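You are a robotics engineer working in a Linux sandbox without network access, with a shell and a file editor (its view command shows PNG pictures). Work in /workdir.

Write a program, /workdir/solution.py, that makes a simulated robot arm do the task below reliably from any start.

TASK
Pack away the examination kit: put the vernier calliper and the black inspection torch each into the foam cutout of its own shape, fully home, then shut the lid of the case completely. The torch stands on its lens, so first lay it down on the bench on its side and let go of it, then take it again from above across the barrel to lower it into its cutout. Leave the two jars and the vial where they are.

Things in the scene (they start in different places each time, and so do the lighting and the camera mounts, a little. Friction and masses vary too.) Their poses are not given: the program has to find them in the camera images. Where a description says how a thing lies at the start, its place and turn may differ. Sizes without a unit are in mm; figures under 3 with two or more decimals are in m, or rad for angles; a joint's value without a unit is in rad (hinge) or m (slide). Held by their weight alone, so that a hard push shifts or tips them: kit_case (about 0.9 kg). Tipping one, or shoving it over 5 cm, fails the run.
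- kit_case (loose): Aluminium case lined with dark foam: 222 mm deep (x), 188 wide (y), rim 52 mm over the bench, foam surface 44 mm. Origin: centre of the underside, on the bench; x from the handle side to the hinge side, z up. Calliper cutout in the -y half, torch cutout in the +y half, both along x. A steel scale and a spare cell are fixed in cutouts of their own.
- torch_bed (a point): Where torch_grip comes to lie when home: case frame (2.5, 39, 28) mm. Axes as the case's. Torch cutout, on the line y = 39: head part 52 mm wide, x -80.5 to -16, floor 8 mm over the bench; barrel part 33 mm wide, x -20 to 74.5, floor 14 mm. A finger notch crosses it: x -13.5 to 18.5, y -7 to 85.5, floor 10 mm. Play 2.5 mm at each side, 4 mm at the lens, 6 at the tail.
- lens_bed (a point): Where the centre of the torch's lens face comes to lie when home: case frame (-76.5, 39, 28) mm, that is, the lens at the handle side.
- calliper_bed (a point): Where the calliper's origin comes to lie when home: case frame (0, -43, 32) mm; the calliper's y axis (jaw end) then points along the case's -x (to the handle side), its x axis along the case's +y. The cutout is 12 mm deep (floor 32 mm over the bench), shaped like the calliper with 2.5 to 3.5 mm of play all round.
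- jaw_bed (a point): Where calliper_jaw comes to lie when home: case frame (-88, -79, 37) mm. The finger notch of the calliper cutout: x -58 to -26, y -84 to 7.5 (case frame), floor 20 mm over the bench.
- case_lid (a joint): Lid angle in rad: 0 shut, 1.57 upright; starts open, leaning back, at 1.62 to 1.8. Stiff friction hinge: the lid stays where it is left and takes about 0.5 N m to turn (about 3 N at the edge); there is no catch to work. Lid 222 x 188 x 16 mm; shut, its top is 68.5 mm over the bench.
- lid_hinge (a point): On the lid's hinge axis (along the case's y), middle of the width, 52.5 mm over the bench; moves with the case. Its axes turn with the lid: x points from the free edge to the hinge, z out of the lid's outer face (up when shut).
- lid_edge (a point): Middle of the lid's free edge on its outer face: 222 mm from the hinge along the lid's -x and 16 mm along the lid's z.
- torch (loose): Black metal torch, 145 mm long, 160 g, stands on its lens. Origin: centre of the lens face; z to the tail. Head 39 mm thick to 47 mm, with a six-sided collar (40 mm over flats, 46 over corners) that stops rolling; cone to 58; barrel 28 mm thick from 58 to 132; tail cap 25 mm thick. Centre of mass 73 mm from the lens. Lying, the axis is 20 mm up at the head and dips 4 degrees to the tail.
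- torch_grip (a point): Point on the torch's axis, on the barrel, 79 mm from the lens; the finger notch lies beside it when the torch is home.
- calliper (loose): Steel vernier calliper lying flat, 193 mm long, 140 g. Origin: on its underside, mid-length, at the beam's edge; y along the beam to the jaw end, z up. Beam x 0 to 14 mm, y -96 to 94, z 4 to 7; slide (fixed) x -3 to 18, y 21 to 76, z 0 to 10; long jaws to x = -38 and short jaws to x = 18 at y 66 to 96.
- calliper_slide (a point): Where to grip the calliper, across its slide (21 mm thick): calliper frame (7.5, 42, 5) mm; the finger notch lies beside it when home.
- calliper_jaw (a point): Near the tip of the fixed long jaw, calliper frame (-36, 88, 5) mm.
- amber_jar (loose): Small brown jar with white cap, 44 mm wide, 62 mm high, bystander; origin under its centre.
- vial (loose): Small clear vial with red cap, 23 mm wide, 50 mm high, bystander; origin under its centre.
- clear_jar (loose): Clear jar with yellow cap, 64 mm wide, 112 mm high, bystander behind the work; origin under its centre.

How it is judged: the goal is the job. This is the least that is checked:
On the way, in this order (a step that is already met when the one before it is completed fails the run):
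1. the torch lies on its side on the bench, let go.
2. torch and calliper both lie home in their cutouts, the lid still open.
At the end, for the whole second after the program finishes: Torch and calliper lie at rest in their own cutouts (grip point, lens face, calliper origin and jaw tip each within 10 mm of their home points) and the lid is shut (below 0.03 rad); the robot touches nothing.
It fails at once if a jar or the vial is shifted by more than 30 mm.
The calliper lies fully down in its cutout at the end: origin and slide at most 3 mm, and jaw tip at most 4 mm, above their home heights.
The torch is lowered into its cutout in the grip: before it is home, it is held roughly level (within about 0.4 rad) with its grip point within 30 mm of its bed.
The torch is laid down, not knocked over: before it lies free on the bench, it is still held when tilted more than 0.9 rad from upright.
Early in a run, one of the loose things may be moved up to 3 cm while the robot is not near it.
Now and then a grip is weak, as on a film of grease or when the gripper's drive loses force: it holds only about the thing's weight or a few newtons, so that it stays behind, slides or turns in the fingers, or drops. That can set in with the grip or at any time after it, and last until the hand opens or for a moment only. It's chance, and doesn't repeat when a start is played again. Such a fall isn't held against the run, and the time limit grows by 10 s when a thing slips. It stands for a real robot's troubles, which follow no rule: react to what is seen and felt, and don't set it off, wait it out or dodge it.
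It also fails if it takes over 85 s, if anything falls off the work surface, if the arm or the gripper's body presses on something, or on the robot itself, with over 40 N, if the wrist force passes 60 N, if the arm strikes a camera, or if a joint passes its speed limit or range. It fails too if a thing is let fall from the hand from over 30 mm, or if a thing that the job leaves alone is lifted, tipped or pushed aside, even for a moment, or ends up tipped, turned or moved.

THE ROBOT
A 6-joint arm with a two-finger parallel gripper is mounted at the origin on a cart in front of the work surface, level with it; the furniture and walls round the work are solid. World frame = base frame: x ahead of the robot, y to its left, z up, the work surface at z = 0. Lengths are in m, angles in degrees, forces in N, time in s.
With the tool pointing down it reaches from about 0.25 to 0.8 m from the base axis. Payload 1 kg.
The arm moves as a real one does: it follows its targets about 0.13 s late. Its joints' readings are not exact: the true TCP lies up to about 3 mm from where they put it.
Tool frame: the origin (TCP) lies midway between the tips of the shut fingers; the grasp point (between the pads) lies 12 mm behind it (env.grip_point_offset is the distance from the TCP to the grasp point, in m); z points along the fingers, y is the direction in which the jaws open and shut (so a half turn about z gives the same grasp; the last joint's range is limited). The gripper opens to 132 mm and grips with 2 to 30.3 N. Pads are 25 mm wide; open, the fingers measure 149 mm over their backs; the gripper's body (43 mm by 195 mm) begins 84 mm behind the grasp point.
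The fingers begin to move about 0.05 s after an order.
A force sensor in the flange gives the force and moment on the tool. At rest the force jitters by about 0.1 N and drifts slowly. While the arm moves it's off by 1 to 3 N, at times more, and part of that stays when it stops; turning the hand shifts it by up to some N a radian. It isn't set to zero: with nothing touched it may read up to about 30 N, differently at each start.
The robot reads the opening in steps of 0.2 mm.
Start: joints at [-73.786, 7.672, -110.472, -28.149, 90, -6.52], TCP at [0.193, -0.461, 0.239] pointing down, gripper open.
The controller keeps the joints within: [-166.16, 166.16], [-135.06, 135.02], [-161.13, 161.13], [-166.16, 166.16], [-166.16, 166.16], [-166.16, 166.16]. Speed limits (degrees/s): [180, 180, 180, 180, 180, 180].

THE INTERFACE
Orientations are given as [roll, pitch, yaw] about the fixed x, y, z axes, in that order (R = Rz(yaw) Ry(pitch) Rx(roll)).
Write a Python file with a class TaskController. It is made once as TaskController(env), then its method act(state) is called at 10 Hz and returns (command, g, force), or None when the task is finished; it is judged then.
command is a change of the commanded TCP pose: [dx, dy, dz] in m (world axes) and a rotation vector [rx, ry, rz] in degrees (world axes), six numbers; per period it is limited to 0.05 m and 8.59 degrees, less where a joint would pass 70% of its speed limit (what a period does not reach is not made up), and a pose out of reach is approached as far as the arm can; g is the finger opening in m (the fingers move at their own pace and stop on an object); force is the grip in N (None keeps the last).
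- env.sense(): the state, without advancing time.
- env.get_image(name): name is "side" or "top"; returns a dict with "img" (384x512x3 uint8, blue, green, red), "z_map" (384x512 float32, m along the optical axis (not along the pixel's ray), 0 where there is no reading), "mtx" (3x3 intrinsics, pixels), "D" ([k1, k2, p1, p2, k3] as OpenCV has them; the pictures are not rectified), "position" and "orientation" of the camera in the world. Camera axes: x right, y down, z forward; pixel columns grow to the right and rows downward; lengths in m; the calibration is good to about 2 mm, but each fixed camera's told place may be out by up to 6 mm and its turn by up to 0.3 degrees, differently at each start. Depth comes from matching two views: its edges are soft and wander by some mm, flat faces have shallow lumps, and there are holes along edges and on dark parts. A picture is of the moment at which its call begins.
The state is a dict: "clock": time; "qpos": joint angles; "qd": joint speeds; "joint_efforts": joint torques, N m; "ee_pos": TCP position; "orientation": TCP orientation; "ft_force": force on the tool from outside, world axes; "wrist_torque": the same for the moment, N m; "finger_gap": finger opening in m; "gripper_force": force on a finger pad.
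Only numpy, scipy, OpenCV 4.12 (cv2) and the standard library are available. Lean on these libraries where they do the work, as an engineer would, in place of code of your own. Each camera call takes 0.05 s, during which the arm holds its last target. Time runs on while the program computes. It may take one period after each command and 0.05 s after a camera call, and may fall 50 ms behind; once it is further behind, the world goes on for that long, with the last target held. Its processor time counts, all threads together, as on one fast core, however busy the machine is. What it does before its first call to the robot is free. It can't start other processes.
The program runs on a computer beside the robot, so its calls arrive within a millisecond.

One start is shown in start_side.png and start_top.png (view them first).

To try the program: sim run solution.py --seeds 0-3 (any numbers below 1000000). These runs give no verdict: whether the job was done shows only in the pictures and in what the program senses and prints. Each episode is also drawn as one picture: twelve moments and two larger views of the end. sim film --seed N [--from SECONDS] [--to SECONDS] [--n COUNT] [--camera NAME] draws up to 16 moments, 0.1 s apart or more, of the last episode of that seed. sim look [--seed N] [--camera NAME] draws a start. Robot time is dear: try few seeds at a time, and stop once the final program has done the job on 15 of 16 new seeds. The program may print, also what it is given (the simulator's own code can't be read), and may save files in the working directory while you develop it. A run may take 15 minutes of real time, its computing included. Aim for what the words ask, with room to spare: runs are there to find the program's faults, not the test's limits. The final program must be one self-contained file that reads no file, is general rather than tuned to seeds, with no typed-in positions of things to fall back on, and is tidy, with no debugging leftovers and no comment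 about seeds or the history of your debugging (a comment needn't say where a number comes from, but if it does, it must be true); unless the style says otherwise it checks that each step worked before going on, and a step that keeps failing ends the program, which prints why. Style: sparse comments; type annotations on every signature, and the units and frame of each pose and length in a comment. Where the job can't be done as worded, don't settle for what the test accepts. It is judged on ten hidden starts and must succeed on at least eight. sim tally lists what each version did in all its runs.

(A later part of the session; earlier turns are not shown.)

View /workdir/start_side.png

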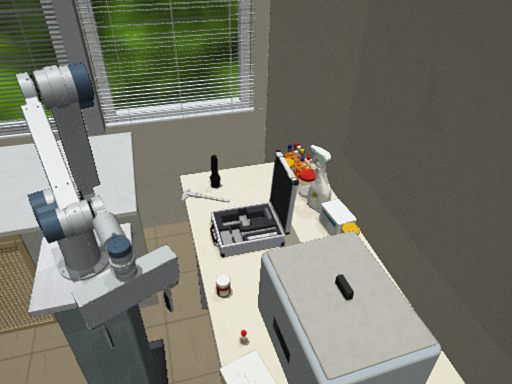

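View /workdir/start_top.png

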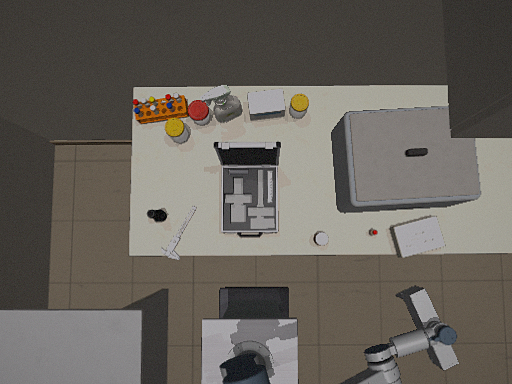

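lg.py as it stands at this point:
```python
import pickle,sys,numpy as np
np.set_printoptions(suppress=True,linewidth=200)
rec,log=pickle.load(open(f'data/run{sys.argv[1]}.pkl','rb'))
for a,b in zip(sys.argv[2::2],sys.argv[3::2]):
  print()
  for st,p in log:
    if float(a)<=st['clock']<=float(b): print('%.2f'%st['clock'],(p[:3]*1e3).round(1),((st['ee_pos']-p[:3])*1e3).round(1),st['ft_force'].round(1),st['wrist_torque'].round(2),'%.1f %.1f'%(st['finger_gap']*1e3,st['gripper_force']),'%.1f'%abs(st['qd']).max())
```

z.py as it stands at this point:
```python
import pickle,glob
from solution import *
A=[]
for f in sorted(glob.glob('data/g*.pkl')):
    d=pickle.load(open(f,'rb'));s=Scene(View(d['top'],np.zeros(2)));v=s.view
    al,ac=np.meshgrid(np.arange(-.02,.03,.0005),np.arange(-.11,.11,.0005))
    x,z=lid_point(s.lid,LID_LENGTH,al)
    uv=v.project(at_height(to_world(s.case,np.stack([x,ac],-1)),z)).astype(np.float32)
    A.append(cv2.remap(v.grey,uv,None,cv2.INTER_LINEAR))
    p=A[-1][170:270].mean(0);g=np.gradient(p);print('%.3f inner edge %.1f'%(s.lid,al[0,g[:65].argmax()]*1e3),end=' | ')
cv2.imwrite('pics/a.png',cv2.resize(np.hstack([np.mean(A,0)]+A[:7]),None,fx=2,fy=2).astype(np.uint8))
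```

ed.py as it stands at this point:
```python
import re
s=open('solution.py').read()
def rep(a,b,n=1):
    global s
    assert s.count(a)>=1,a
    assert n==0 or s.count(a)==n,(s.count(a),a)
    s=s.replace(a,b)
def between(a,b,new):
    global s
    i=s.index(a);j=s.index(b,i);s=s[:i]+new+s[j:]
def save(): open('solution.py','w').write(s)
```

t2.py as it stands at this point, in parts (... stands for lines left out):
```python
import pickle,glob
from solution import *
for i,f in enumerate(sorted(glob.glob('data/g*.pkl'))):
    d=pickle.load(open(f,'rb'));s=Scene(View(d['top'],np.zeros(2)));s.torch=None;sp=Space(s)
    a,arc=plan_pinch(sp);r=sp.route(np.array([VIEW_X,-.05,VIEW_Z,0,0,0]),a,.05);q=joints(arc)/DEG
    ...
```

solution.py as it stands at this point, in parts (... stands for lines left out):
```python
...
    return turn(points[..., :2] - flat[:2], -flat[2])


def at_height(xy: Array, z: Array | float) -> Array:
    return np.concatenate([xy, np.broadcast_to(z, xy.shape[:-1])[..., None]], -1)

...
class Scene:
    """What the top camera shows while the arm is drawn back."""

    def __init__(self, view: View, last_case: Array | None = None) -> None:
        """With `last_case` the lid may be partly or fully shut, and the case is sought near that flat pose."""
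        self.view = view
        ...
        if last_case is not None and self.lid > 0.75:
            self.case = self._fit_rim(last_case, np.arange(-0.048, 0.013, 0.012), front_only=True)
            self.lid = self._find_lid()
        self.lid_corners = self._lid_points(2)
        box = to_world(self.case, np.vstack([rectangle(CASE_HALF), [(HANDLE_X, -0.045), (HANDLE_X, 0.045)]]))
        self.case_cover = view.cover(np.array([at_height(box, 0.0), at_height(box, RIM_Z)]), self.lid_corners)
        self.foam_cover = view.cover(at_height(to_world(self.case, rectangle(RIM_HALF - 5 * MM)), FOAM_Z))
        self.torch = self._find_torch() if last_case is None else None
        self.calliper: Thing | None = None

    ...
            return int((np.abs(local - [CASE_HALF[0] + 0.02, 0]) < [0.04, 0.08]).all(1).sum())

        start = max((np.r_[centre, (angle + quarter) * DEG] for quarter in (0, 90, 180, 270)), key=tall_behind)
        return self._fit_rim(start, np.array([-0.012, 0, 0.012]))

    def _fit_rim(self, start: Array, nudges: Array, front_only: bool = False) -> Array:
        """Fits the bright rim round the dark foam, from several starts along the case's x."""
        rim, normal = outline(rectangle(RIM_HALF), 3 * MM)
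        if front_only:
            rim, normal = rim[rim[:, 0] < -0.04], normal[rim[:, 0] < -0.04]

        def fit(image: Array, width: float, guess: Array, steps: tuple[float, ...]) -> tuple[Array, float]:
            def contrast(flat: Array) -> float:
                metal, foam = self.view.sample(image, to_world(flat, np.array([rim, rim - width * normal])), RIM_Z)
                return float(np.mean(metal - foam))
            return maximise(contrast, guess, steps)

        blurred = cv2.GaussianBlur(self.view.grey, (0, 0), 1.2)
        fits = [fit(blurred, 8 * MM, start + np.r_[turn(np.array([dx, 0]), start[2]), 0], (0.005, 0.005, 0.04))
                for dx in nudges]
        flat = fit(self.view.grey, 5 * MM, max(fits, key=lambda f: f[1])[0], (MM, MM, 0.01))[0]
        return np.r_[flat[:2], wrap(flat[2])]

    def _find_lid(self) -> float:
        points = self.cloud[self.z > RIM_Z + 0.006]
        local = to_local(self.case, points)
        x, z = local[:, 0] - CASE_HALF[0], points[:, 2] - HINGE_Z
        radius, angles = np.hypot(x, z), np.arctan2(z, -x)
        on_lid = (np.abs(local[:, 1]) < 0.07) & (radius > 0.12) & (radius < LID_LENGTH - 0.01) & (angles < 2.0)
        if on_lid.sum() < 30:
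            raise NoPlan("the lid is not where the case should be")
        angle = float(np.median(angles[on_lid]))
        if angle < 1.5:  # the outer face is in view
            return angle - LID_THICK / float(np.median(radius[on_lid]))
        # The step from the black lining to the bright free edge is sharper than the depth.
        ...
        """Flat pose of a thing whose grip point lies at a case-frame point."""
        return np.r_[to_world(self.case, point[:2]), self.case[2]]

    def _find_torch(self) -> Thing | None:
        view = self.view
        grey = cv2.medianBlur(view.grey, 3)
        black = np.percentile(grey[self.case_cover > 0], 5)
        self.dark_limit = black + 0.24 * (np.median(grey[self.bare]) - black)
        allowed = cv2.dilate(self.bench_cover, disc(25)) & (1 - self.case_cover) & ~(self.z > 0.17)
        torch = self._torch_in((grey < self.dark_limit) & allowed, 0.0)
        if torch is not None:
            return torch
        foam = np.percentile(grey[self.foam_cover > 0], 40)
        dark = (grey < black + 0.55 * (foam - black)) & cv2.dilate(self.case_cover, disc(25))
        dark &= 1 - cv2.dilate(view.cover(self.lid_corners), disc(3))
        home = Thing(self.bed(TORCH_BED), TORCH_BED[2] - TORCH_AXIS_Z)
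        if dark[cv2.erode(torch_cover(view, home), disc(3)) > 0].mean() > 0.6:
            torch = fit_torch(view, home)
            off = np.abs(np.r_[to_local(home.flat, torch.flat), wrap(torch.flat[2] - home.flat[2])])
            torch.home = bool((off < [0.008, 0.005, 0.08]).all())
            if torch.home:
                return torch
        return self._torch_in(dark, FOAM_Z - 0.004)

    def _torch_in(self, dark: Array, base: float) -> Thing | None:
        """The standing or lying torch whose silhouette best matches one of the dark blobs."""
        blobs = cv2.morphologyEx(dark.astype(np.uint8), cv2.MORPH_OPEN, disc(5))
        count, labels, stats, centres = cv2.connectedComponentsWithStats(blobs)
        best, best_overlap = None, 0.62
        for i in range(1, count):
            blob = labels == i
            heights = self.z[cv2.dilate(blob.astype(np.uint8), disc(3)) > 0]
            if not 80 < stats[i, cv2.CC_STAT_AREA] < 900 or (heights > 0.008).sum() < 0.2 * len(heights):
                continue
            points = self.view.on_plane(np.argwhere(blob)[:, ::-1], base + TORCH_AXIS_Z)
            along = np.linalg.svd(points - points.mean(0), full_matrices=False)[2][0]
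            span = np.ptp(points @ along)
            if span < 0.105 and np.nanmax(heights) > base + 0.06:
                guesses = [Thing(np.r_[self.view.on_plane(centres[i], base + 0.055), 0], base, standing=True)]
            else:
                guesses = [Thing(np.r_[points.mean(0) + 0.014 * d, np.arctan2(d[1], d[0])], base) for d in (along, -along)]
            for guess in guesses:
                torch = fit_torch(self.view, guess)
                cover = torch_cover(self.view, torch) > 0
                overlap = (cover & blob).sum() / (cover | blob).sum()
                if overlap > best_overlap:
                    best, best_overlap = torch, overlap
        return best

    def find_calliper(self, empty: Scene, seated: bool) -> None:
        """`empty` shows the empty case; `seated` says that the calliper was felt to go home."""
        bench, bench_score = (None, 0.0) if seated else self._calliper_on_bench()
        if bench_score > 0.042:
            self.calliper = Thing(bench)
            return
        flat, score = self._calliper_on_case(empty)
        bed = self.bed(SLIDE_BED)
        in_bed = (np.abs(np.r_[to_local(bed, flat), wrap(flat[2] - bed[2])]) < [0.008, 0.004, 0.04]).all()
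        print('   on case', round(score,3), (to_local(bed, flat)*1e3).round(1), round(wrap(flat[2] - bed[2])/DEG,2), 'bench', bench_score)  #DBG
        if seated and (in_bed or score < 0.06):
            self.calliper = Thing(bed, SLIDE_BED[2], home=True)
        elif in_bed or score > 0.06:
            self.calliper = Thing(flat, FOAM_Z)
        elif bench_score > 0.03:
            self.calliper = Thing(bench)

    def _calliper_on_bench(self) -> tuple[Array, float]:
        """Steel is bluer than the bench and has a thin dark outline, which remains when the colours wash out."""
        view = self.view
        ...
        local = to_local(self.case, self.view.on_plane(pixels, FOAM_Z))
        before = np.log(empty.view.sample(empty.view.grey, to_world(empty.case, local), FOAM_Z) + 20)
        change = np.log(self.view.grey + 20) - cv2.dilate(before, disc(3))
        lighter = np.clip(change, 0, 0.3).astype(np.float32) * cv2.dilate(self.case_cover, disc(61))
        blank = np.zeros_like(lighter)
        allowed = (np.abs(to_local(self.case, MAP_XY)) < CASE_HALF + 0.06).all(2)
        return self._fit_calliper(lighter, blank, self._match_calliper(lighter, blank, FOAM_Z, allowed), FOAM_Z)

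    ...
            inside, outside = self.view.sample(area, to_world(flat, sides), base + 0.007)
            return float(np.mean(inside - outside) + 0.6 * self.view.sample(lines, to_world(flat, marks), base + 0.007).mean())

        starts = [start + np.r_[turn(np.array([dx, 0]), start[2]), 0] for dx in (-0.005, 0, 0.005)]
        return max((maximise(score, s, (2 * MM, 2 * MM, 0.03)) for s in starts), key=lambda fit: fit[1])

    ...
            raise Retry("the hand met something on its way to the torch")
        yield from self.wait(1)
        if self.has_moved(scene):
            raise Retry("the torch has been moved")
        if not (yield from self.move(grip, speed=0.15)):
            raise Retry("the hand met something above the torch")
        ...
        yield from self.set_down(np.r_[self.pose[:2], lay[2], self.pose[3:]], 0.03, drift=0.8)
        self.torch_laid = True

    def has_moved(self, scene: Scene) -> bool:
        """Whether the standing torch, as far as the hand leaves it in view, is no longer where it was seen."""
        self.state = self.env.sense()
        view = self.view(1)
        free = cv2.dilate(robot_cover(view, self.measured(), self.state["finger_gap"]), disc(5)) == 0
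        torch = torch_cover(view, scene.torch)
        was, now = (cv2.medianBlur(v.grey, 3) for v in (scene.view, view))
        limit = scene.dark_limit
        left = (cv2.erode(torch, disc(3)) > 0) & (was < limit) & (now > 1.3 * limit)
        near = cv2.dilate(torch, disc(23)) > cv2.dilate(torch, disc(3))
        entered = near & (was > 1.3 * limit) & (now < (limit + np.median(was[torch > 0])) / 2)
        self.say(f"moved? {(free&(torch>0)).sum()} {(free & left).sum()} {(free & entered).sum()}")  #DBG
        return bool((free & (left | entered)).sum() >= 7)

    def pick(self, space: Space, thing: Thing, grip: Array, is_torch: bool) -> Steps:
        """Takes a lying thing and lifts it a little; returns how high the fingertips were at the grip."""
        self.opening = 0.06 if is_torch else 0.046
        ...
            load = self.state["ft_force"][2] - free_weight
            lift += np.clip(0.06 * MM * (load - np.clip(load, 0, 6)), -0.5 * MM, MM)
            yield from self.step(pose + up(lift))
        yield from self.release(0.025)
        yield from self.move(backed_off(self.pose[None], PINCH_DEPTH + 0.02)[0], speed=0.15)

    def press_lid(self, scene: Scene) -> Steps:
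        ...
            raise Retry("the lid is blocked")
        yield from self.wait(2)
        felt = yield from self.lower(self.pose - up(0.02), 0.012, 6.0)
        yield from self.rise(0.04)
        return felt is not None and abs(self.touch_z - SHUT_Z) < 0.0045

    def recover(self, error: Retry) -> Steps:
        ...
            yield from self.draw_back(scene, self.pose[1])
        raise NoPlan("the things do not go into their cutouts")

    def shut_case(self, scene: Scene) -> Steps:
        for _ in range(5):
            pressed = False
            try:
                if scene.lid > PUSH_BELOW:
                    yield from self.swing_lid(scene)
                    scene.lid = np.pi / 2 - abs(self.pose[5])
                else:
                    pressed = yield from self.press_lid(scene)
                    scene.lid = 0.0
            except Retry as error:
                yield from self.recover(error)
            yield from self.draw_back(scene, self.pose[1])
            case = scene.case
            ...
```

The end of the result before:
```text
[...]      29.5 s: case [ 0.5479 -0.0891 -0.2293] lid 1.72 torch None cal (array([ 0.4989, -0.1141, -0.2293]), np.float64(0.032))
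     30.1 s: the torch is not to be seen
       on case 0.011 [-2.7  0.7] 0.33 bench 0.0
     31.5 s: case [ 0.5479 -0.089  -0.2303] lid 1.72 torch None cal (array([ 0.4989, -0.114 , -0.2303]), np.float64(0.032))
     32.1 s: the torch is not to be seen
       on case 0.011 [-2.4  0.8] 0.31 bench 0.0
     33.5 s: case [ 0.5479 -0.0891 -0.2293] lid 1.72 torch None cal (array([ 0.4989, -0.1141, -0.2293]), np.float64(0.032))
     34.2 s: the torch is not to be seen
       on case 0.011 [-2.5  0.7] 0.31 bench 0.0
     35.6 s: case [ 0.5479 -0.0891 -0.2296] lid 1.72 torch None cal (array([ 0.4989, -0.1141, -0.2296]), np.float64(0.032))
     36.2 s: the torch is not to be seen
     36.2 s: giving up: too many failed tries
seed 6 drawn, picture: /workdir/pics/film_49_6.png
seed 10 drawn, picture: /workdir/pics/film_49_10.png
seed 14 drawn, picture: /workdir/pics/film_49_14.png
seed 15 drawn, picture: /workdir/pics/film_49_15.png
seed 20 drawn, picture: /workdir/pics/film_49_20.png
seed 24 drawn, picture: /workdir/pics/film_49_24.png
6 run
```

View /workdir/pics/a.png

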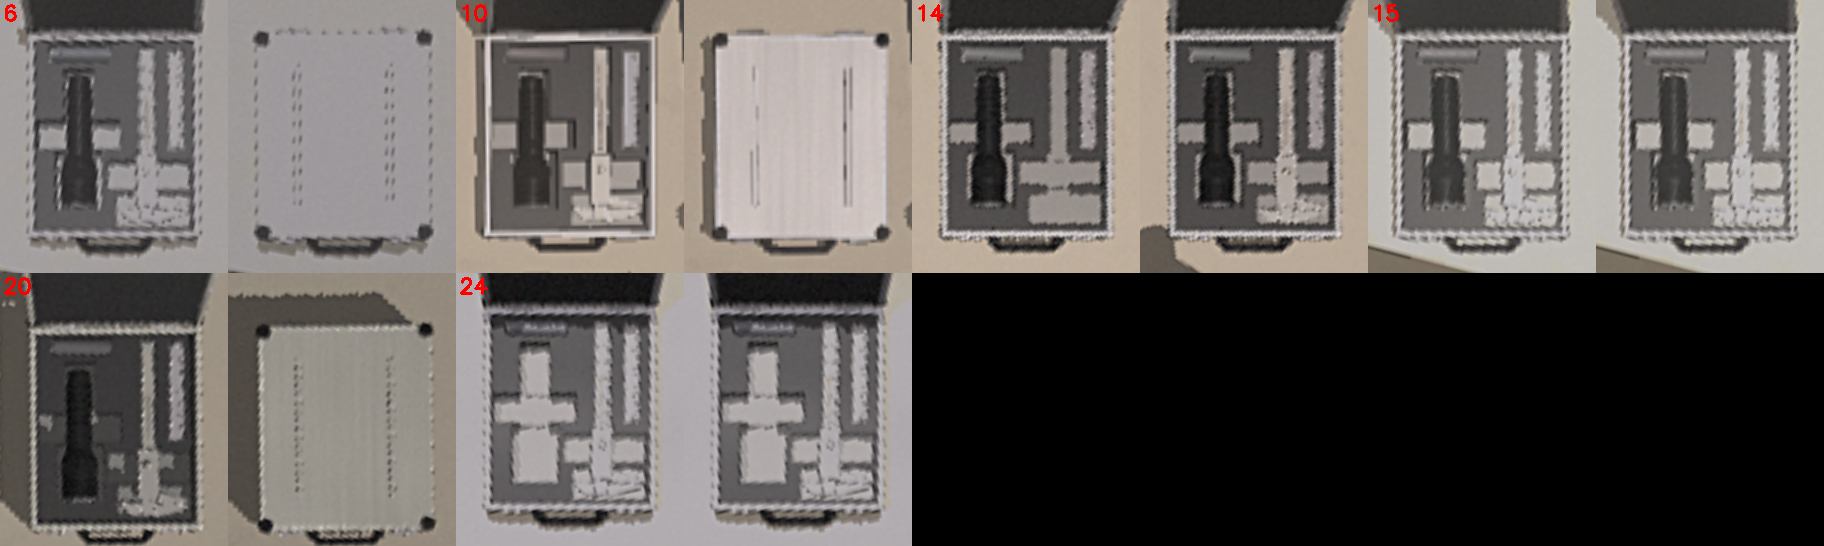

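```bash
cd /workdir; python3 lg.py 6 43.4 47; grep -A40 "^seed 10: " out.txt | grep "hand cap"; cat > z.py <<'E'
import pickle
from solution import *
T=[]
for k,i in ((24,2),(24,-1),(14,-1)):
    rec,log=pickle.load(open(f'data/run{k}.pkl','rb'));t,p,sh,fr=rec[i];v=View(fr,sh);s=Scene(v)
    z=cv2.applyColorMap(np.clip((np.nan_to_num(s.z)+.02)/.2*255,0,255).astype(np.uint8),cv2.COLORMAP_TURBO);z[np.isnan(s.z)]=0
    m=(cv2.medianBlur(v.grey,3)<s.dark_limit)*255
    T.append(np.hstack([cv2.resize(x[110:270,120:380].astype(np.uint8),None,fx=2.3,fy=2.3,interpolation=0) for x in (v.image,z,np.dstack([m]*3))]))
cv2.imwrite('pics/a.png',np.vstack(T))
rec,log=pickle.load(open(f'data/run10.pkl','rb'));T=[]
for i in (2,-3):
    v=View(rec[i][3],rec[i][2]);s=Scene(v);U=np.dstack(np.meshgrid(np.arange(.11,-.11,-.00025),np.arange(.125,-.125,-.00025)))[...,::-1]
    o=v.sample(v.image,to_world(s.case,U),.044).astype(np.uint8)
    for y in (90.5,-90.5,39+16.5,39-16.5,-26,-46): o[::6,int((110-y)*4)]=(0,0,255)
    T.append(o)
cv2.imwrite('pics/b.png',np.hstack(T))
E
python3 z.py
```

View /workdir/pics/a.png

View /workdir/pics/b.png

```text

43.42 [690.3  54.7 233. ] [-0.   1.9 -0.6] [-2.1  6.3  0.4] [ 0.18 -0.06 -0.21] 49.9 0.0 1.0
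43.52 [690.3  54.7 233. ] [ 0.   1.9 -0.1] [-2.5  6.3  0.3] [ 0.18 -0.06 -0.21] 49.9 0.0 0.3
43.62 [690.3  54.7 233. ] [-0.   1.6 -0.1] [-2.3  6.9  0.4] [ 0.19 -0.06 -0.22] 44.7 0.0 0.5
43.73 [690.3  54.7 233. ] [-0.   0.9 -0.1] [-2.7  6.9  0.8] [ 0.19 -0.04 -0.22] 23.9 0.0 0.5
43.83 [690.3  54.7 233. ] [ 0.1  0.6 -0. ] [-3.   7.9  0.6] [ 0.38 -0.18 -0.41] 16.0 29.9 0.2
43.92 [684.1  53.3 234.7] [ 6.2  2.  -1.7] [-2.7  8.3  0.9] [ 0.45 -0.18 -0.43] 16.0 29.9 0.0
44.02 [677.9  51.9 236. ] [12.5  3.1 -3. ] [-0.4  8.1 -0.5] [ 0.32 -0.15 -0.44] 16.0 29.9 22.0
44.12 [671.6  50.5 237.2] [14.9  3.4 -3.1] [-1.4  9.2  2.1] [ 0.26  0.25 -0.46] 16.0 30.0 45.0
44.23 [665.3  49.1 238.1] [14.9  3.3 -2.5] [ 0.2  8.6 -0.1] [ 0.33 -0.15 -0.43] 16.0 29.9 47.5
44.33 [659.   47.7 238.8] [14.7  3.1 -2. ] [-1.6  7.  -0.3] [ 0.29 -0.01 -0.31] 16.0 29.9 45.2
44.42 [652.6  46.3 239.3] [14.7  3.1 -1.4] [-0.7  8.1  0.9] [ 0.31  0.01 -0.3 ] 16.0 29.9 43.0
44.52 [646.2  44.9 239.5] [14.8  3.1 -0.8] [-0.9  7.8  0.4] [ 0.33  0.02 -0.3 ] 16.0 29.9 41.1
44.62 [639.9  43.5 239.5] [14.8  3.1 -0.2] [-0.9  8.4  0.8] [ 0.34  0.08 -0.29] 16.0 29.9 39.6
44.73 [633.5  42.1 239.4] [14.8  3.1  0.4] [-0.8  7.8  0.4] [ 0.33  0.11 -0.27] 16.0 29.9 39.2
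44.83 [627.1  40.7 238.9] [14.8  3.1  1. ] [-0.4  7.9  0.2] [ 0.34  0.16 -0.27] 16.0 29.9 39.1
44.92 [620.8  39.2 238.3] [14.8  3.1  1.6] [-1.2  8.4  0.4] [ 0.34  0.19 -0.25] 16.0 29.9 39.1
45.02 [614.5  37.8 237.4] [14.7  3.1  2.2] [-0.9  7.8  1.4] [ 0.37  0.27 -0.24] 16.0 29.9 39.2
45.12 [608.2  36.4 236.3] [14.7  3.1  2.8] [-0.8  7.4  2.4] [ 0.35  0.34 -0.21] 16.0 29.9 39.3
45.23 [601.9  35.1 235. ] [14.6  3.1  3.4] [-1.3  8.   2. ] [ 0.37  0.39 -0.2 ] 16.0 29.9 39.7
45.33 [595.7  33.7 233.4] [14.5  3.   3.9] [-2.2  7.6  2.7] [ 0.36  0.48 -0.17] 16.0 29.9 39.9
45.42 [589.6  32.3 231.6] [14.4  3.   4.5] [-1.8  7.9  2.8] [ 0.35  0.53 -0.15] 16.0 29.9 40.5
45.52 [583.5  31.  229.7] [14.3  3.   5.1] [-1.9  8.2  3.4] [ 0.35  0.59 -0.13] 16.0 29.9 41.2
45.62 [577.5  29.6 227.5] [14.1  3.   5.6] [-2.2  8.6  3.8] [ 0.36  0.66 -0.11] 16.0 30.0 41.8
45.73 [571.6  28.3 225. ] [14.   2.9  6.2] [-2.6  8.3  5. ] [ 0.38  0.76 -0.09] 16.0 30.0 42.6
45.83 [565.8  27.  222.4] [13.8  2.9  6.7] [-3.1  8.1  5.3] [ 0.42  0.78 -0.11] 16.0 30.0 43.5
45.92 [560.   25.8 219.6] [13.6  2.9  7.3] [-2.8  8.6  4.9] [ 0.45  0.88 -0.08] 16.0 30.0 44.5
46.02 [554.4  24.5 216.5] [12.9  2.7  7.8] [ 0.4  7.6 -1. ] [ 0.3   0.58 -0.07] 15.8 29.9 43.7
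46.12 [548.8  23.3 213.1] [11.9  2.3  8.9] [-1.1  6.9 -1.4] [ 0.12  1.14 -0.06] 16.0 30.1 46.4
46.23 [543.4  22.1 209.6] [11.7  2.3  9.5] [-0.4  6.7 -1. ] [ 0.18  1.25 -0.02] 16.0 30.1 48.5
46.33 [538.1  20.9 206. ] [11.6  2.2 10.2] [-2.5  6.7  0.6] [ 0.2   1.41 -0.01] 16.0 30.2 49.8
46.42 [532.9  19.7 202.2] [11.5  2.2 10.8] [-3.   6.6  1.6] [0.22 1.56 0.02] 16.0 30.2 51.2
46.52 [527.9  18.6 198.2] [11.3  2.1 11.2] [-4.3  5.9  1. ] [0.16 1.59 0.04] 16.0 30.2 52.3
46.62 [527.9  18.6 198.2] [6.2 0.9 7.5] [-4.1  6.9  1.2] [0.18 1.58 0.04] 16.0 30.2 53.6
46.73 [527.9  18.6 198.2] [ 1.6 -0.3  3.5] [-4.3  6.5  4.5] [0.33 0.88 0.07] 15.8 30.0 31.1
46.83 [527.9  18.6 198.2] [ 0.2 -0.6  2.4] [-4.1  6.9  4. ] [0.36 1.06 0.11] 16.0 30.0 7.4
46.92 [527.9  18.6 198.2] [ 0.3 -0.5  2.7] [-1.9  6.5  2.3] [ 0.25  0.47 -0.  ] 21.0 0.0 3.6
       hand cap [-0.1  2. ] r 20.0 body [-0.07  1.22  0.08] q 0.91
       hand cap [-0.2  1.2] r 19.8 body [-1.    0.84  0.07] q 0.92
       hand cap [-0.8 -0.7] r 19.5 body [-1.47  0.63 -0.19] q 0.91
       hand cap [1.2 1.4] r 20.6 body [-0.01  0.64  0.18] q 0.91
       hand cap [-0.8 -0.2] r 19.6 body [-0.82  2.18  0.48] q 0.9
       hand cap [-3.5  6.4] r 20.1 body [-3.22  5.75  0.2 ] q 0.86
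```

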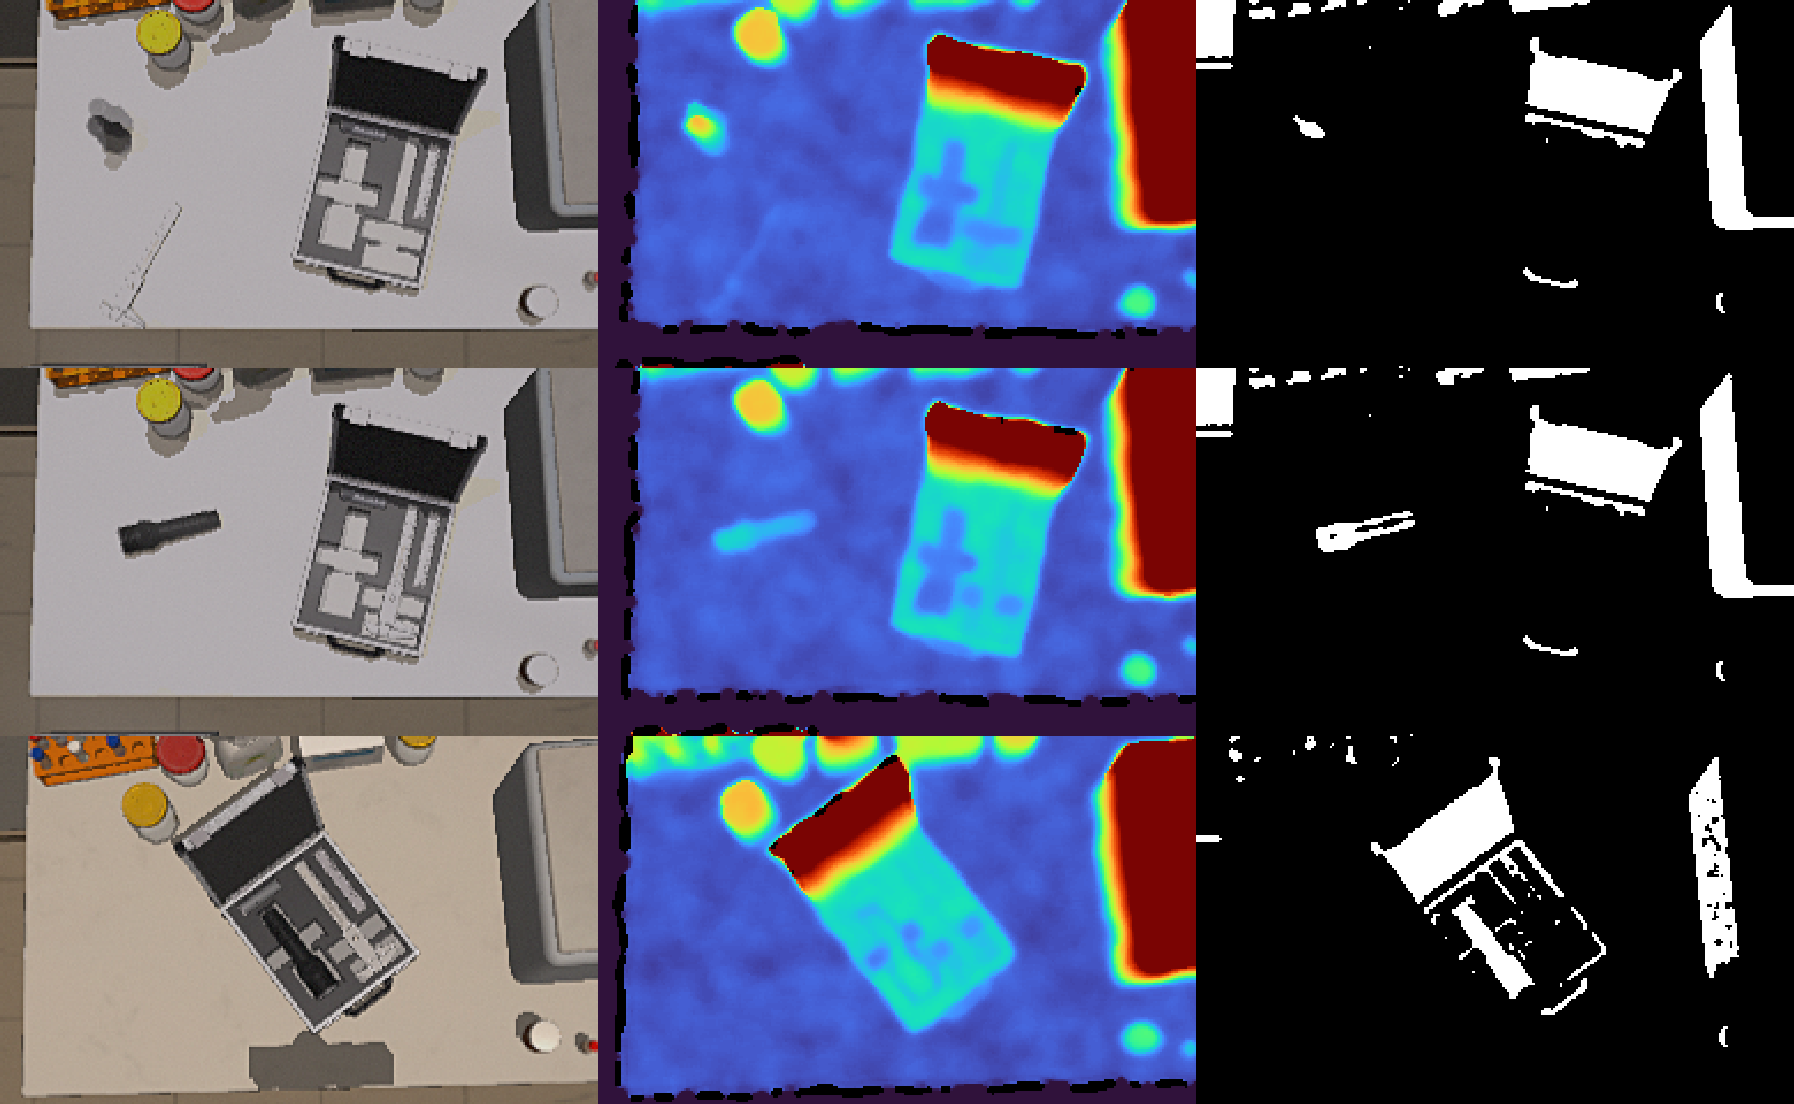

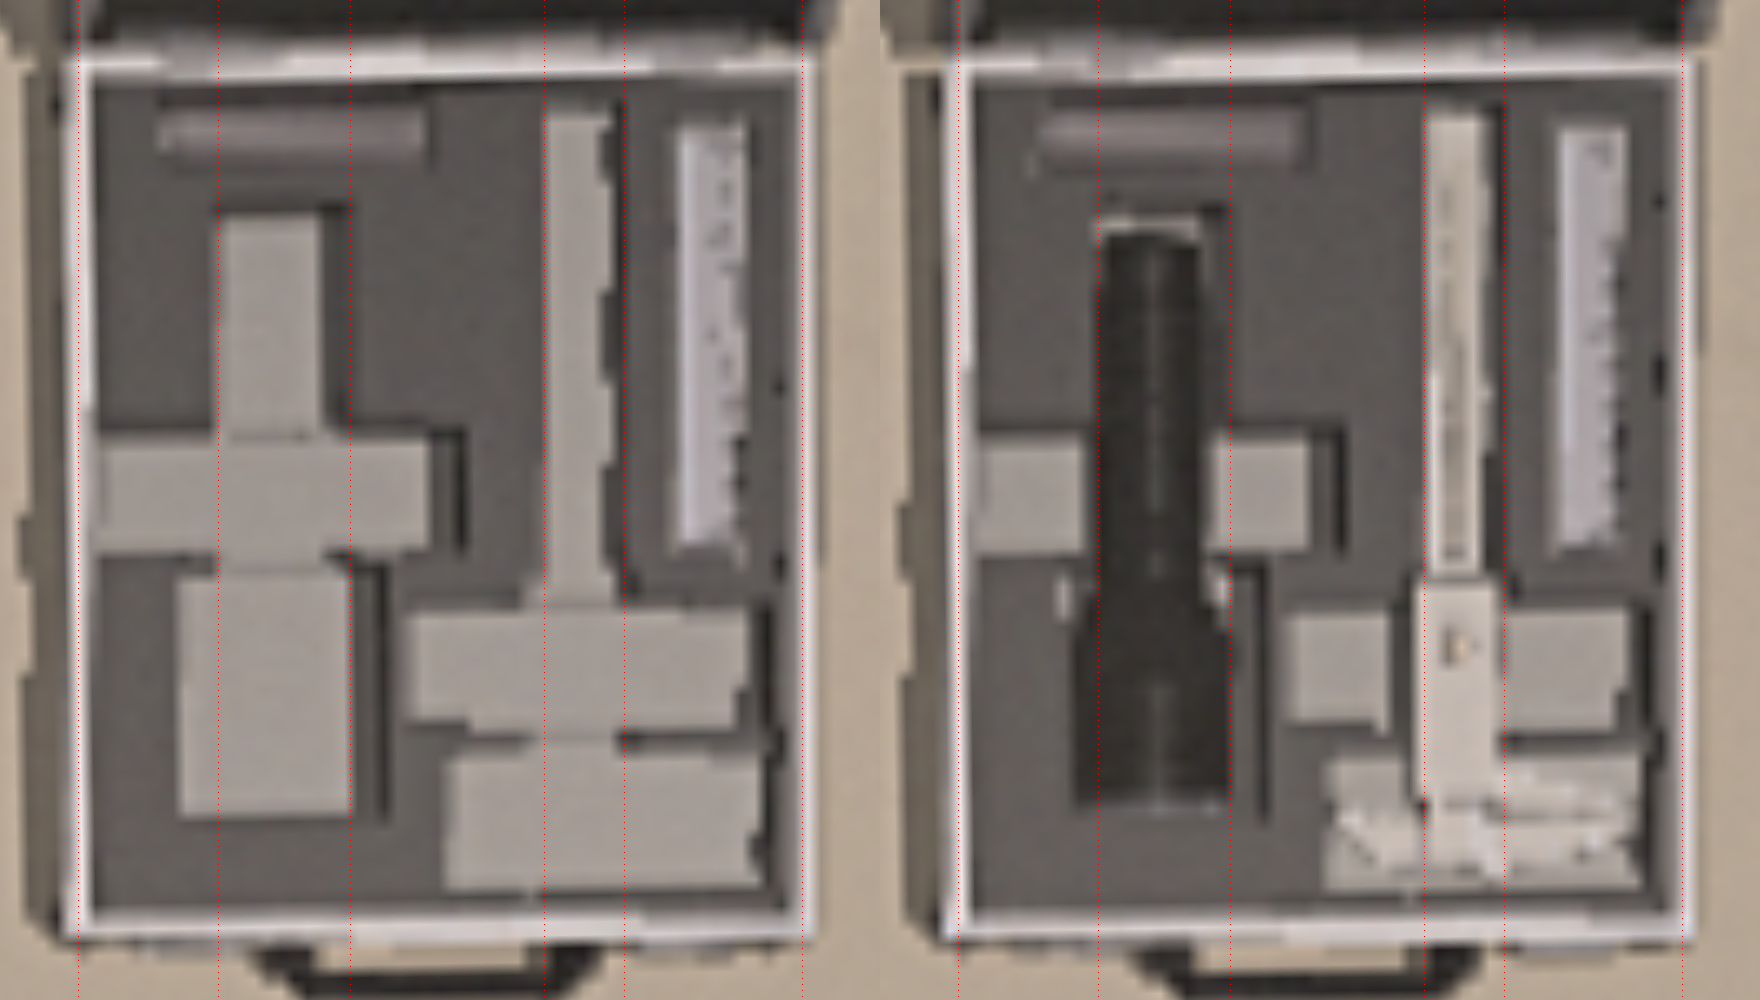

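```bash
cd /workdir; cat > e3.py <<'E'
from ed import *
between("    def __init__(self, view: View, last_case","        self.lid_corners =",'''    def __init__(self, view: View, earlier: Scene | None = None) -> None:
        """With an `earlier` scene of the packed case, the lid may be partly or fully shut."""
        self.view = view
        self.cloud = view.cloud()
        self.z = self.cloud[..., 2]
        self._find_bench()
        self.case = self._find_case() if earlier is None else earlier.case
        self.lid = self._find_lid()
        if earlier is not None and self.lid > 0.75:
            self.case = self._track_case(earlier)
            self.lid = self._find_lid()
''')
rep("if last_case is None else None","if earlier is None else None")
between("        return self._fit_rim(start, np.array","    def _find_lid",'''        rim, normal = outline(rectangle(RIM_HALF), 3 * MM)

        def fit(image: Array, width: float, guess: Array, steps: tuple[float, ...]) -> tuple[Array, float]:
            def contrast(flat: Array) -> float:
                metal, foam = self.view.sample(image, to_world(flat, np.array([rim, rim - width * normal])), RIM_Z)
                return float(np.mean(metal - foam))
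            return maximise(contrast, guess, steps)

        blurred = cv2.GaussianBlur(self.view.grey, (0, 0), 1.2)
        fits = [fit(blurred, 8 * MM, advanced(start, dx), (0.005, 0.005, 0.04)) for dx in (-0.012, 0, 0.012)]
        flat = fit(self.view.grey, 5 * MM, max(fits, key=lambda f: f[1])[0], (MM, MM, 0.01))[0]
        return np.r_[flat[:2], wrap(flat[2])]

    def _track_case(self, earlier: Scene) -> Array:
        """Finds the handle end of the case, which the sloping lid leaves in view, by its earlier look."""
        grid = np.dstack(np.meshgrid(np.arange(-132, -50, 3) * MM, np.arange(-102, 103, 3) * MM))
        was, now = (cv2.GaussianBlur(np.log(s.view.grey + 20), (0, 0), 1) for s in (earlier, self))
        patch = earlier.view.sample(was, to_world(earlier.case, grid), FOAM_Z).ravel()

        def likeness(flat: Array) -> float:
            return float(np.corrcoef(patch, self.view.sample(now, to_world(flat, grid), FOAM_Z).ravel())[0, 1])

        starts = [advanced(earlier.case, dx) for dx in np.arange(-0.048, 0.013, 0.012)]
        return max((maximise(likeness, start, (0.004, 0.004, 0.03)) for start in starts), key=lambda f: f[1])[0]

''')
rep("def at_height(",'''def advanced(flat: Array, distance: float) -> Array:
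    return np.r_[to_world(flat, np.array([distance, 0])), flat[2]]


def at_height(''')
rep("[start + np.r_[turn(np.array([dx, 0]), start[2]), 0] for dx in (-0.005, 0, 0.005)]","[advanced(start, dx) for dx in (-0.005, 0, 0.005)]")
between("    def _find_torch(","    def find_calliper",'''    def _find_torch(self) -> Thing | None:
        """In its cutout, else on the bench, else dropped on the case."""
        view = self.view
        grey = cv2.medianBlur(view.grey, 3)
        black = np.percentile(grey[self.case_cover > 0], 5)
        bench, foam = np.median(grey[self.bare]), np.percentile(grey[self.foam_cover > 0], 40)
        self.dark_limit = black + 0.3 * (bench - black)
        home = self._torch_at_home(grey, black)
        if home is not None:
            return home
        high = ~(self.z < 0.006) & ~(self.z > 0.17)
        on_bench = high & (cv2.dilate(self.bench_cover, disc(25)) > self.case_cover)
        on_case = high & (cv2.dilate(self.case_cover, disc(25)) > cv2.dilate(view.cover(self.lid_corners), disc(3)))
        for region, base, light, parts in ((on_bench, 0.0, bench, (0.2, 0.32, 0.45)),
                                           (on_case, FOAM_Z - 0.004, foam, (0.4, 0.6, 0.8))):
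            found = [fit for part in parts for fit in self._torches(region & (grey < black + part * (light - black)), base)]
            torch, overlap = max(found, key=lambda fit: fit[1], default=(None, 0.0))
            if overlap > 0.62:
                return torch
        return None

    def _torch_at_home(self, grey: Array, black: float) -> Thing | None:
        """The torch, if it hides the light floor of its cutout and lies straight in it."""
        home = Thing(self.bed(TORCH_BED), TORCH_BED[2] - TORCH_AXIS_Z)
        inside = cv2.erode(torch_cover(self.view, home), disc(3)) > 0
        plain_foam = np.dstack(np.meshgrid(np.linspace(0.03, 0.07, 9), np.linspace(-0.015, 0.01, 7)))
        foam = np.median(self.view.sample(grey, to_world(self.case, plain_foam), FOAM_Z))
        self.home_score = (grey[inside] < black + 0.85 * (foam - black)).mean(), np.nanmedian(self.z[inside])  #DBG
        if (grey[inside] < black + 0.85 * (foam - black)).mean() < 0.65 or not 0.026 < np.nanmedian(self.z[inside]) < 0.055:
            return None
        torch = fit_torch(self.view, home)
        off = np.abs(np.r_[to_local(home.flat, torch.flat), wrap(torch.flat[2] - home.flat[2])])
        torch.home = bool((off < [0.009, 0.006, 0.08]).all())
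        return torch if torch.home else None

    def _torches(self, dark: Array, base: float) -> Iterator[tuple[Thing, float]]:
        """Standing or lying torches fitted to the dark blobs, each with the overlap of silhouette and blob."""
        blobs = cv2.morphologyEx(cv2.morphologyEx(dark.astype(np.uint8), cv2.MORPH_CLOSE, disc(3)), cv2.MORPH_OPEN, disc(5))
        count, labels, stats, centres = cv2.connectedComponentsWithStats(blobs)
        for i in range(1, count):
            if not 80 < stats[i, cv2.CC_STAT_AREA] < 900:
                continue
            blob = (labels == i).astype(np.uint8)
            around = self.z[cv2.dilate(blob, disc(13)) > cv2.dilate(blob, disc(9))]
            if (around > base + 0.045).mean() > 0.25:
                continue
            points = self.view.on_plane(np.argwhere(blob)[:, ::-1], base + TORCH_AXIS_Z)
            along = np.linalg.svd(points - points.mean(0), full_matrices=False)[2][0]
            if (self.z[cv2.dilate(blob, disc(3)) > 0] > base + 0.07).sum() > 8:
                guesses = [Thing(np.r_[self.view.on_plane(centres[i], base + 0.055), 0], base, standing=True)]
            else:
                guesses = [Thing(np.r_[points.mean(0) + 0.012 * d, np.arctan2(d[1], d[0])], base) for d in (along, -along)]
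            for guess in guesses:
                torch = fit_torch(self.view, guess)
                cover = torch_cover(self.view, torch)
                yield torch, (cover & blob).sum() / (cover | blob).sum()

''')
between("        in_bed = (np.abs","    def _calliper_on_bench",'''        off = np.abs(np.r_[to_local(bed, flat), wrap(flat[2] - bed[2])])
        in_bed, near_bed = (off < [0.008, 0.005, 0.04]).all(), (off < [0.04, 0.03, 0.3]).all()
        print('   on case', round(score,3), (to_local(bed, flat)*1e3).round(1), round(wrap(flat[2] - bed[2])/DEG,2), 'bench', bench_score)  #DBG
        if seated and (in_bed or not near_bed or score < 0.06):
            self.calliper = Thing(bed, SLIDE_BED[2], home=True)
        elif in_bed or score > 0.06:
            self.calliper = Thing(flat, FOAM_Z)
        elif bench_score > 0.034:
            self.calliper = Thing(bench)

''')
rep("* cv2.dilate(self.case_cover, disc(61))\n","* cv2.erode(self.bench_cover, disc(3))\n        lighter *= cv2.dilate((self.z > 0.1).astype(np.uint8), disc(5)) == 0\n")
rep("CASE_HALF + 0.06).all(2)","CASE_HALF + 0.04).all(2)")
between("    def has_moved","    def pick(",'''    def has_moved(self, scene: Scene) -> bool:
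        """Whether the standing torch or the black lid, as far as the arm leaves them in view, has changed place."""
        self.state = self.env.sense()
        view = self.view(1)
        free = cv2.dilate(robot_cover(view, self.measured(), self.state["finger_gap"]), disc(5)) == 0
        torch = torch_cover(view, scene.torch)
        was, now = (cv2.medianBlur(v.grey, 3) for v in (scene.view, view))
        limit = scene.dark_limit
        left = free & (cv2.dilate(was, disc(3)) < limit) & (now > 1.4 * limit)
        near = free & (cv2.dilate(torch, disc(23)) > cv2.dilate(torch, disc(3)))
        entered = near & (was > 1.4 * limit) & (now < (limit + np.median(was[torch > 0])) / 2)
        self.say(f"moved? {(free&(torch>0)).sum()} {left[torch > 0].sum()} {entered.sum()} {left[view.cover(scene.lid_corners) > 0].sum()}")  #DBG
        return bool(left[torch > 0].sum() + entered.sum() > 6 or left[view.cover(scene.lid_corners) > 0].sum() > 25)

''')
rep('raise Retry("the torch has been moved")','raise Retry("the torch or the case has been moved")')
between("    def shut_case(","    def run(",'''    def shut_case(self, packed: Scene) -> Steps:
        scene = Scene(packed.view)
        for _ in range(5):
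            pressed = False
            try:
                if scene.lid > PUSH_BELOW:
                    yield from self.swing_lid(scene)
                else:
                    pressed = yield from self.press_lid(scene)
            except Retry as error:
                yield from self.recover(error)
            yield from self.draw_back(scene, self.pose[1])
            scene = Scene(self.view(2), packed)
            self.say(f"lid {scene.lid:.3f} {pressed} moved {(to_local(packed.case, scene.case)*1e3).round(1)}")  #DBG
            if pressed and scene.lid < 0.05:
                return
            if scene.lid > PUSH_BELOW and np.linalg.norm(scene.case[:2] - packed.case[:2]) > 0.03:
                raise NoPlan("the case slides when its lid is turned")
        raise NoPlan("the lid does not shut")

''')
rep("        scene = Scene(packed.view)\n","        scene = packed\n")
rep("""        yield from self.release(0.025)
        yield from self.move(backed_off""","""        scene.lid = np.pi / 2 - abs(self.pose[5])
        yield from self.release(0.025)
        yield from self.move(backed_off""")
rep("""        yield from self.rise(0.04)
        return felt""","""        scene.lid = 0.0
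        yield from self.rise(0.04)
        return felt""")
save()
E
python3 e3.py; cat > t3.py <<'E'
import pickle,glob,time,sys
from solution import *
bad=0
if len(sys.argv)<2:
  for i,f in enumerate(sorted(glob.glob('data/g*.pkl'))):
    d=pickle.load(open(f,'rb'));s=Scene(View(d['top'],np.zeros(2)))
    print(i,s.torch and (s.torch.flat[:2].round(3),s.torch.standing),np.round(s.home_score,3),end=' | ')
  print()
for f in ([f'data/run{k}.pkl' for k in sys.argv[1:]] or sorted(glob.glob('data/run*.pkl'))):
    rec,log=pickle.load(open(f,'rb'));e=Scene(View(rec[0][3],rec[0][2]));last=None;print(f)
    for t,p,sh,fr in rec[2:]:
        if len(fr)==3:
            t0=time.process_time();s=last=Scene(View(fr,sh));t0=time.process_time()-t0
            print('  %.1f'%t,s.torch and (s.torch.flat.round(4),s.torch.standing,s.torch.home),np.round(s.home_score,3),'%.2f'%t0)
            if t>35:
                s.find_calliper(e,False)
        elif len(fr)==2 and abs(p[0]-VIEW_X)<.005:
            try: s=Scene(View(fr,sh),last);print('  lid',round(s.lid,3),(to_local(last.case,s.case)*1e3).round(1))
            except NoPlan as x: print('  ',x)
        elif len(fr)==1 and last.torch and last.torch.standing:
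            class Env:
                def sense(s): return min(log,key=lambda l:abs(l[0]['clock']-t))[0]
                def get_image(s,n): return fr[0]
            c=TaskController(Env());c.shift=sh;c.pose=p;c.has_moved(last)
E
OMP_NUM_THREADS=1 python3 t3.py
```

```text
0 (array([0.598, 0.34 ]), True) [0.013 0.01 ] | 1 (array([0.444, 0.344]), True) [0.    0.011] | 2 (array([0.494, 0.315]), True) [0.    0.013] | 3 (array([0.509, 0.35 ]), True) [0.    0.011] | 4 (array([0.62 , 0.273]), True) [0.    0.011] | 5 (array([0.486, 0.315]), True) [0.    0.011] | 6 (array([0.414, 0.214]), True) [0.    0.009] | 7 (array([0.487, 0.145]), True) [0.   0.01] | 8 (array([0.539, 0.227]), True) [0.   0.01] | 9 (array([0.471, 0.221]), True) [0.    0.012] | 10 (array([0.539, 0.243]), True) [0.027 0.01 ] | 11 (array([0.566, 0.202]), True) [0.    0.009] | 12 (array([0.522, 0.138]), True) [0.    0.014] | 13 (array([0.645, 0.217]), True) [0.   0.01] | 14 (array([0.555, 0.304]), True) [0.    0.012] | 15 (array([0.534, 0.296]), True) [0.    0.011] | 16 (array([0.504, 0.249]), True) [0.    0.012] | 17 (array([0.533, 0.233]), True) [0.    0.011] | 18 (array([0.518, 0.198]), True) [0.   0.01] | 19 (array([0.465, 0.292]), True) [0.    0.013] | 20 (array([0.407, 0.167]), True) [0.   0.01] | 21 (array([0.56 , 0.377]), True) [0.    0.011] | 22 (array([0.496, 0.209]), True) [0.    0.009] | 23 (array([0.547, 0.25 ]), True) [0.    0.011] | 24 (array([0.63 , 0.292]), True) [0.    0.009] | 25 (array([0.601, 0.231]), True) [0.    0.011] | 26 (array([0.464, 0.321]), True) [0.003 0.013] | 27 (array([0.423, 0.315]), True) [0.    0.011] | 28 (array([0.502, 0.3  ]), True) [0.    0.011] | 29 (array([0.602, 0.37 ]), True) [0.    0.011] | 
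data/run0.pkl
  2.7 (array([0.5939, 0.3376, 0.    ]), True, False) [0.013 0.011] 0.11
  5.0 s: moved? 34 0 18 0
  9.5 (array([0.6039, 0.3511, 0.    ]), True, False) [0.013 0.011] 0.11
 11.7 s: moved? 30 0 0 0
  19.9 (array([0.5767, 0.2564, 1.2849]), False, False) [0.013 0.011] 0.16
  30.9 (array([ 0.498 , -0.013 ,  0.2496]), False, True) [0.96 0.04] 0.08
  42.5 (array([ 0.4979, -0.0131,  0.2493]), False, True) [0.96  0.038] 0.08
   on case 0.113 [0.9 1. ] -0.23 bench 0.02263805828988552
  lid 0.003 [0. 0.]
data/run1.pkl
  2.6 (array([0.4478, 0.3376, 0.    ]), True, False) [0.    0.011] 0.12
  4.8 s: moved? 114 40 20 0
  6.7 (array([0.4394, 0.3188, 0.    ]), True, False) [0.    0.011] 0.12
  8.8 s: moved? 116 0 0 0
  17.0 (array([0.4981, 0.2419, 0.7657]), False, False) [0.   0.01] 0.17
  27.7 (array([ 0.5397, -0.008 ,  0.3152]), False, True) [0.926 0.039] 0.07
  38.5 (array([ 0.5397, -0.0078,  0.3142]), False, True) [0.915 0.039] 0.08
  45.1 (array([ 0.5397, -0.0079,  0.3118]), False, True) [0.926 0.039] 0.08
  56.4 (array([ 0.5397, -0.0079,  0.3122]), False, True) [0.923 0.039] 0.08
   on case 0.133 [0.6 2.1] 0.1 bench 0.032373979687690735
   the lid is not where the case should be
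   the lid is not where the case should be
data/run10.pkl
  2.3 (array([0.5394, 0.2414, 0.    ]), True, False) [0.027 0.011] 0.11
  4.4 s: moved? 112 0 0 0
  13.1 (array([0.5282, 0.0495, 0.2734]), False, False) [0.027 0.011] 0.15
  23.5 (array([ 0.5262, -0.1143, -0.0436]), False, True) [0.954 0.037] 0.08
  35.2 (array([ 0.5263, -0.1143, -0.0417]), False, True) [0.953 0.039] 0.08
   on case 0.105 [2.1 3. ] 0.34 bench 0.010969421826303005
  lid 0.879 [-3.5 -2. ]
  lid 0.001 [0. 0.]
data/run14.pkl
  2.5 (array([0.558 , 0.2979, 0.    ]), True, False) [0.    0.011] 0.10
  4.8 s: moved? 44 0 0 0
  13.6 (array([0.6279, 0.2547, 1.8186]), False, False) [0.    0.012] 0.18
  24.7 (array([0.5601, 0.0098, 0.6269]), False, True) [0.915 0.041] 0.08
  36.9 (array([0.5604, 0.0101, 0.6259]), False, True) [0.915 0.041] 0.08
   on case 0.116 [-0.6  1.7] 0.53 bench 0.014701110310852528
data/run15.pkl
  2.6 (array([0.5228, 0.2686, 0.    ]), True, False) [0.   0.01] 0.11
  4.9 s: moved? 185 0 0 0
  13.6 (array([ 0.5254, -0.1253, -0.2273]), False, False) [0.    0.011] 0.19
  24.2 (array([0.4995, 0.1175, 0.2651]), False, True) [0.974 0.04 ] 0.09
  35.6 (array([0.4996, 0.1176, 0.2681]), False, True) [0.974 0.039] 0.08
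   on case 0.016 [-1.4  0.3] 0.53 bench 0.02742326259613037
  44.9 (array([0.4995, 0.1176, 0.2682]), False, True) [0.982 0.04 ] 0.08
   on case 0.016 [-1.5  0.3] 0.54 bench 0.004597353283315897
  lid 1.724 [-0.  0.]
  54.4 (array([0.4995, 0.1174, 0.2646]), False, True) [0.977 0.04 ] 0.08
   on case 0.016 [-1.5  0.3] 0.47 bench 0.02799125388264656
  56.8 (array([0.4995, 0.1175, 0.2671]), False, True) [0.974 0.039] 0.08
   on case 0.016 [-1.8  0.4] 0.47 bench 0.02815426141023636
  59.2 (array([0.4995, 0.1175, 0.2659]), False, True) [0.977 0.039] 0.08
   on case 0.017 [-1.5  0.2] 0.58 bench 0.025461357086896896
  61.6 (array([0.4996, 0.1176, 0.2708]), False, True) [0.974 0.04 ] 0.08
   on case 0.017 [-1.6  0.3] 0.54 bench 0.027856774628162384
data/run2.pkl
  2.6 (array([0.491 , 0.3132, 0.    ]), True, False) [0.    0.011] 0.10
  4.8 s: moved? 111 0 0 0
  13.2 (array([0.5003, 0.2213, 0.2336]), False, False) [0.    0.012] 0.15
  24.3 (array([ 0.5496,  0.0657, -0.0934]), False, True) [0.953 0.038] 0.08
  36.1 (array([ 0.5497,  0.0657, -0.0936]), False, True) [0.953 0.039] 0.08
   on case 0.128 [1.3 0.5] 0.15 bench 0.015715761110186577
   the lid is not where the case should be
   the lid is not where the case should be
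data/run20.pkl
  2.2 (array([0.4105, 0.173 , 0.    ]), True, False) [0.   0.01] 0.13
  4.7 s: moved? 154 0 0 360
  13.4 (array([0.4616, 0.2546, 1.313 ]), False, False) [0.    0.009] 0.18
  24.3 (array([0.5259, 0.02  , 0.3359]), False, True) [0.955 0.037] 0.08
  36.1 (array([0.5265, 0.0202, 0.3333]), False, True) [0.955 0.038] 0.08
   on case 0.159 [-1.2  0.5] 0.12 bench 0.01331380382180214
  lid 0.858 [-1.8 -1.2]
  lid -0.002 [0. 0.]
data/run24.pkl
  2.6 (array([0.6359, 0.2857, 0.    ]), True, False) [0.    0.011] 0.10
  14.3 (array([0.6592, 0.2845, 0.    ]), True, False) [0.    0.012] 0.11
 17.0 s: moved? 215 0 0 0
  25.3 (array([ 0.6034,  0.2005, -1.3204]), False, False) [0.    0.011] 0.14
  27.4 (array([ 0.6034,  0.2006, -1.3194]), False, False) [0.    0.011] 0.16
  29.5 (array([ 0.6033,  0.2005, -1.3202]), False, False) [0.    0.012] 0.15
  31.5 (array([ 0.6034,  0.2004, -1.3163]), False, False) [0.    0.012] 0.15
  33.5 (array([ 0.6033,  0.2006, -1.3198]), False, False) [0.    0.011] 0.15
  35.6 (array([ 0.6033,  0.2005, -1.3195]), False, False) [0.    0.011] 0.15
   on case 0.011 [-2.5  0.7] 0.31 bench 0.01076391339302063
data/run3.pkl
  2.7 (array([0.5094, 0.3533, 0.    ]), True, False) [0.    0.012] 0.10
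  4.7 s: moved? 109 50 18 0
  6.5 (array([0.4899, 0.3538, 0.    ]), True, False) [0.    0.011] 0.11
  8.4 s: moved? 119 0 0 0
  16.4 (array([ 0.5295,  0.2937, -0.2984]), False, False) [0.    0.011] 0.14
  27.3 (array([ 0.5636,  0.0225, -0.0777]), False, True) [0.997 0.039] 0.07
  38.5 (array([ 0.5636,  0.0226, -0.076 ]), False, True) [0.997 0.04 ] 0.07
   on case 0.088 [-0. -0.] 0.47 bench 0.019815802574157715
   the lid is not where the case should be
   the lid is not where the case should be
data/run4.pkl
  2.4 (array([0.6232, 0.2707, 0.    ]), True, False) [0.   0.01] 0.10
  5.0 s: moved? 49 12 38 0
  7.4 (array([0.6147, 0.2865, 0.    ]), True, False) [0.   0.01] 0.10
  9.8 s: moved? 50 0 0 0
  18.5 (array([0.5959, 0.2529, 1.5435]), False, False) [0.   0.01] 0.15
  30.2 (array([ 0.5364,  0.0307, -0.0914]), False, True) [0.984 0.038] 0.07
  42.0 (array([ 0.5362,  0.0308, -0.0951]), False, True) [0.989 0.039] 0.08
   on case 0.042 [-1.1  0.5] 0.34 bench 0.026234095916152
  lid 0.869 [-6.5  3.6]
  lid 0.001 [0. 0.]
data/run6.pkl
  2.4 (array([0.4147, 0.2159, 0.    ]), True, False) [0.    0.009] 0.11
  4.7 s: moved? 144 56 15 0
  6.6 (array([0.3973, 0.2063, 0.    ]), True, False) [0.    0.009] 0.10
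  8.9 s: moved? 156 0 0 0
  17.5 (array([0.5041, 0.3333, 0.0138]), False, False) [0.    0.009] 0.14
  28.0 (array([0.5263, 0.0582, 0.2154]), False, True) [1.    0.036] 0.08
  39.8 (array([0.5264, 0.0583, 0.2167]), False, True) [1.    0.036] 0.08
   on case 0.013 [ 4.7 -0.7] 0.61 bench 0.021045025438070297
  lid 0.845 [-1.8 -2.1]
  lid -0.011 [0. 0.]
```

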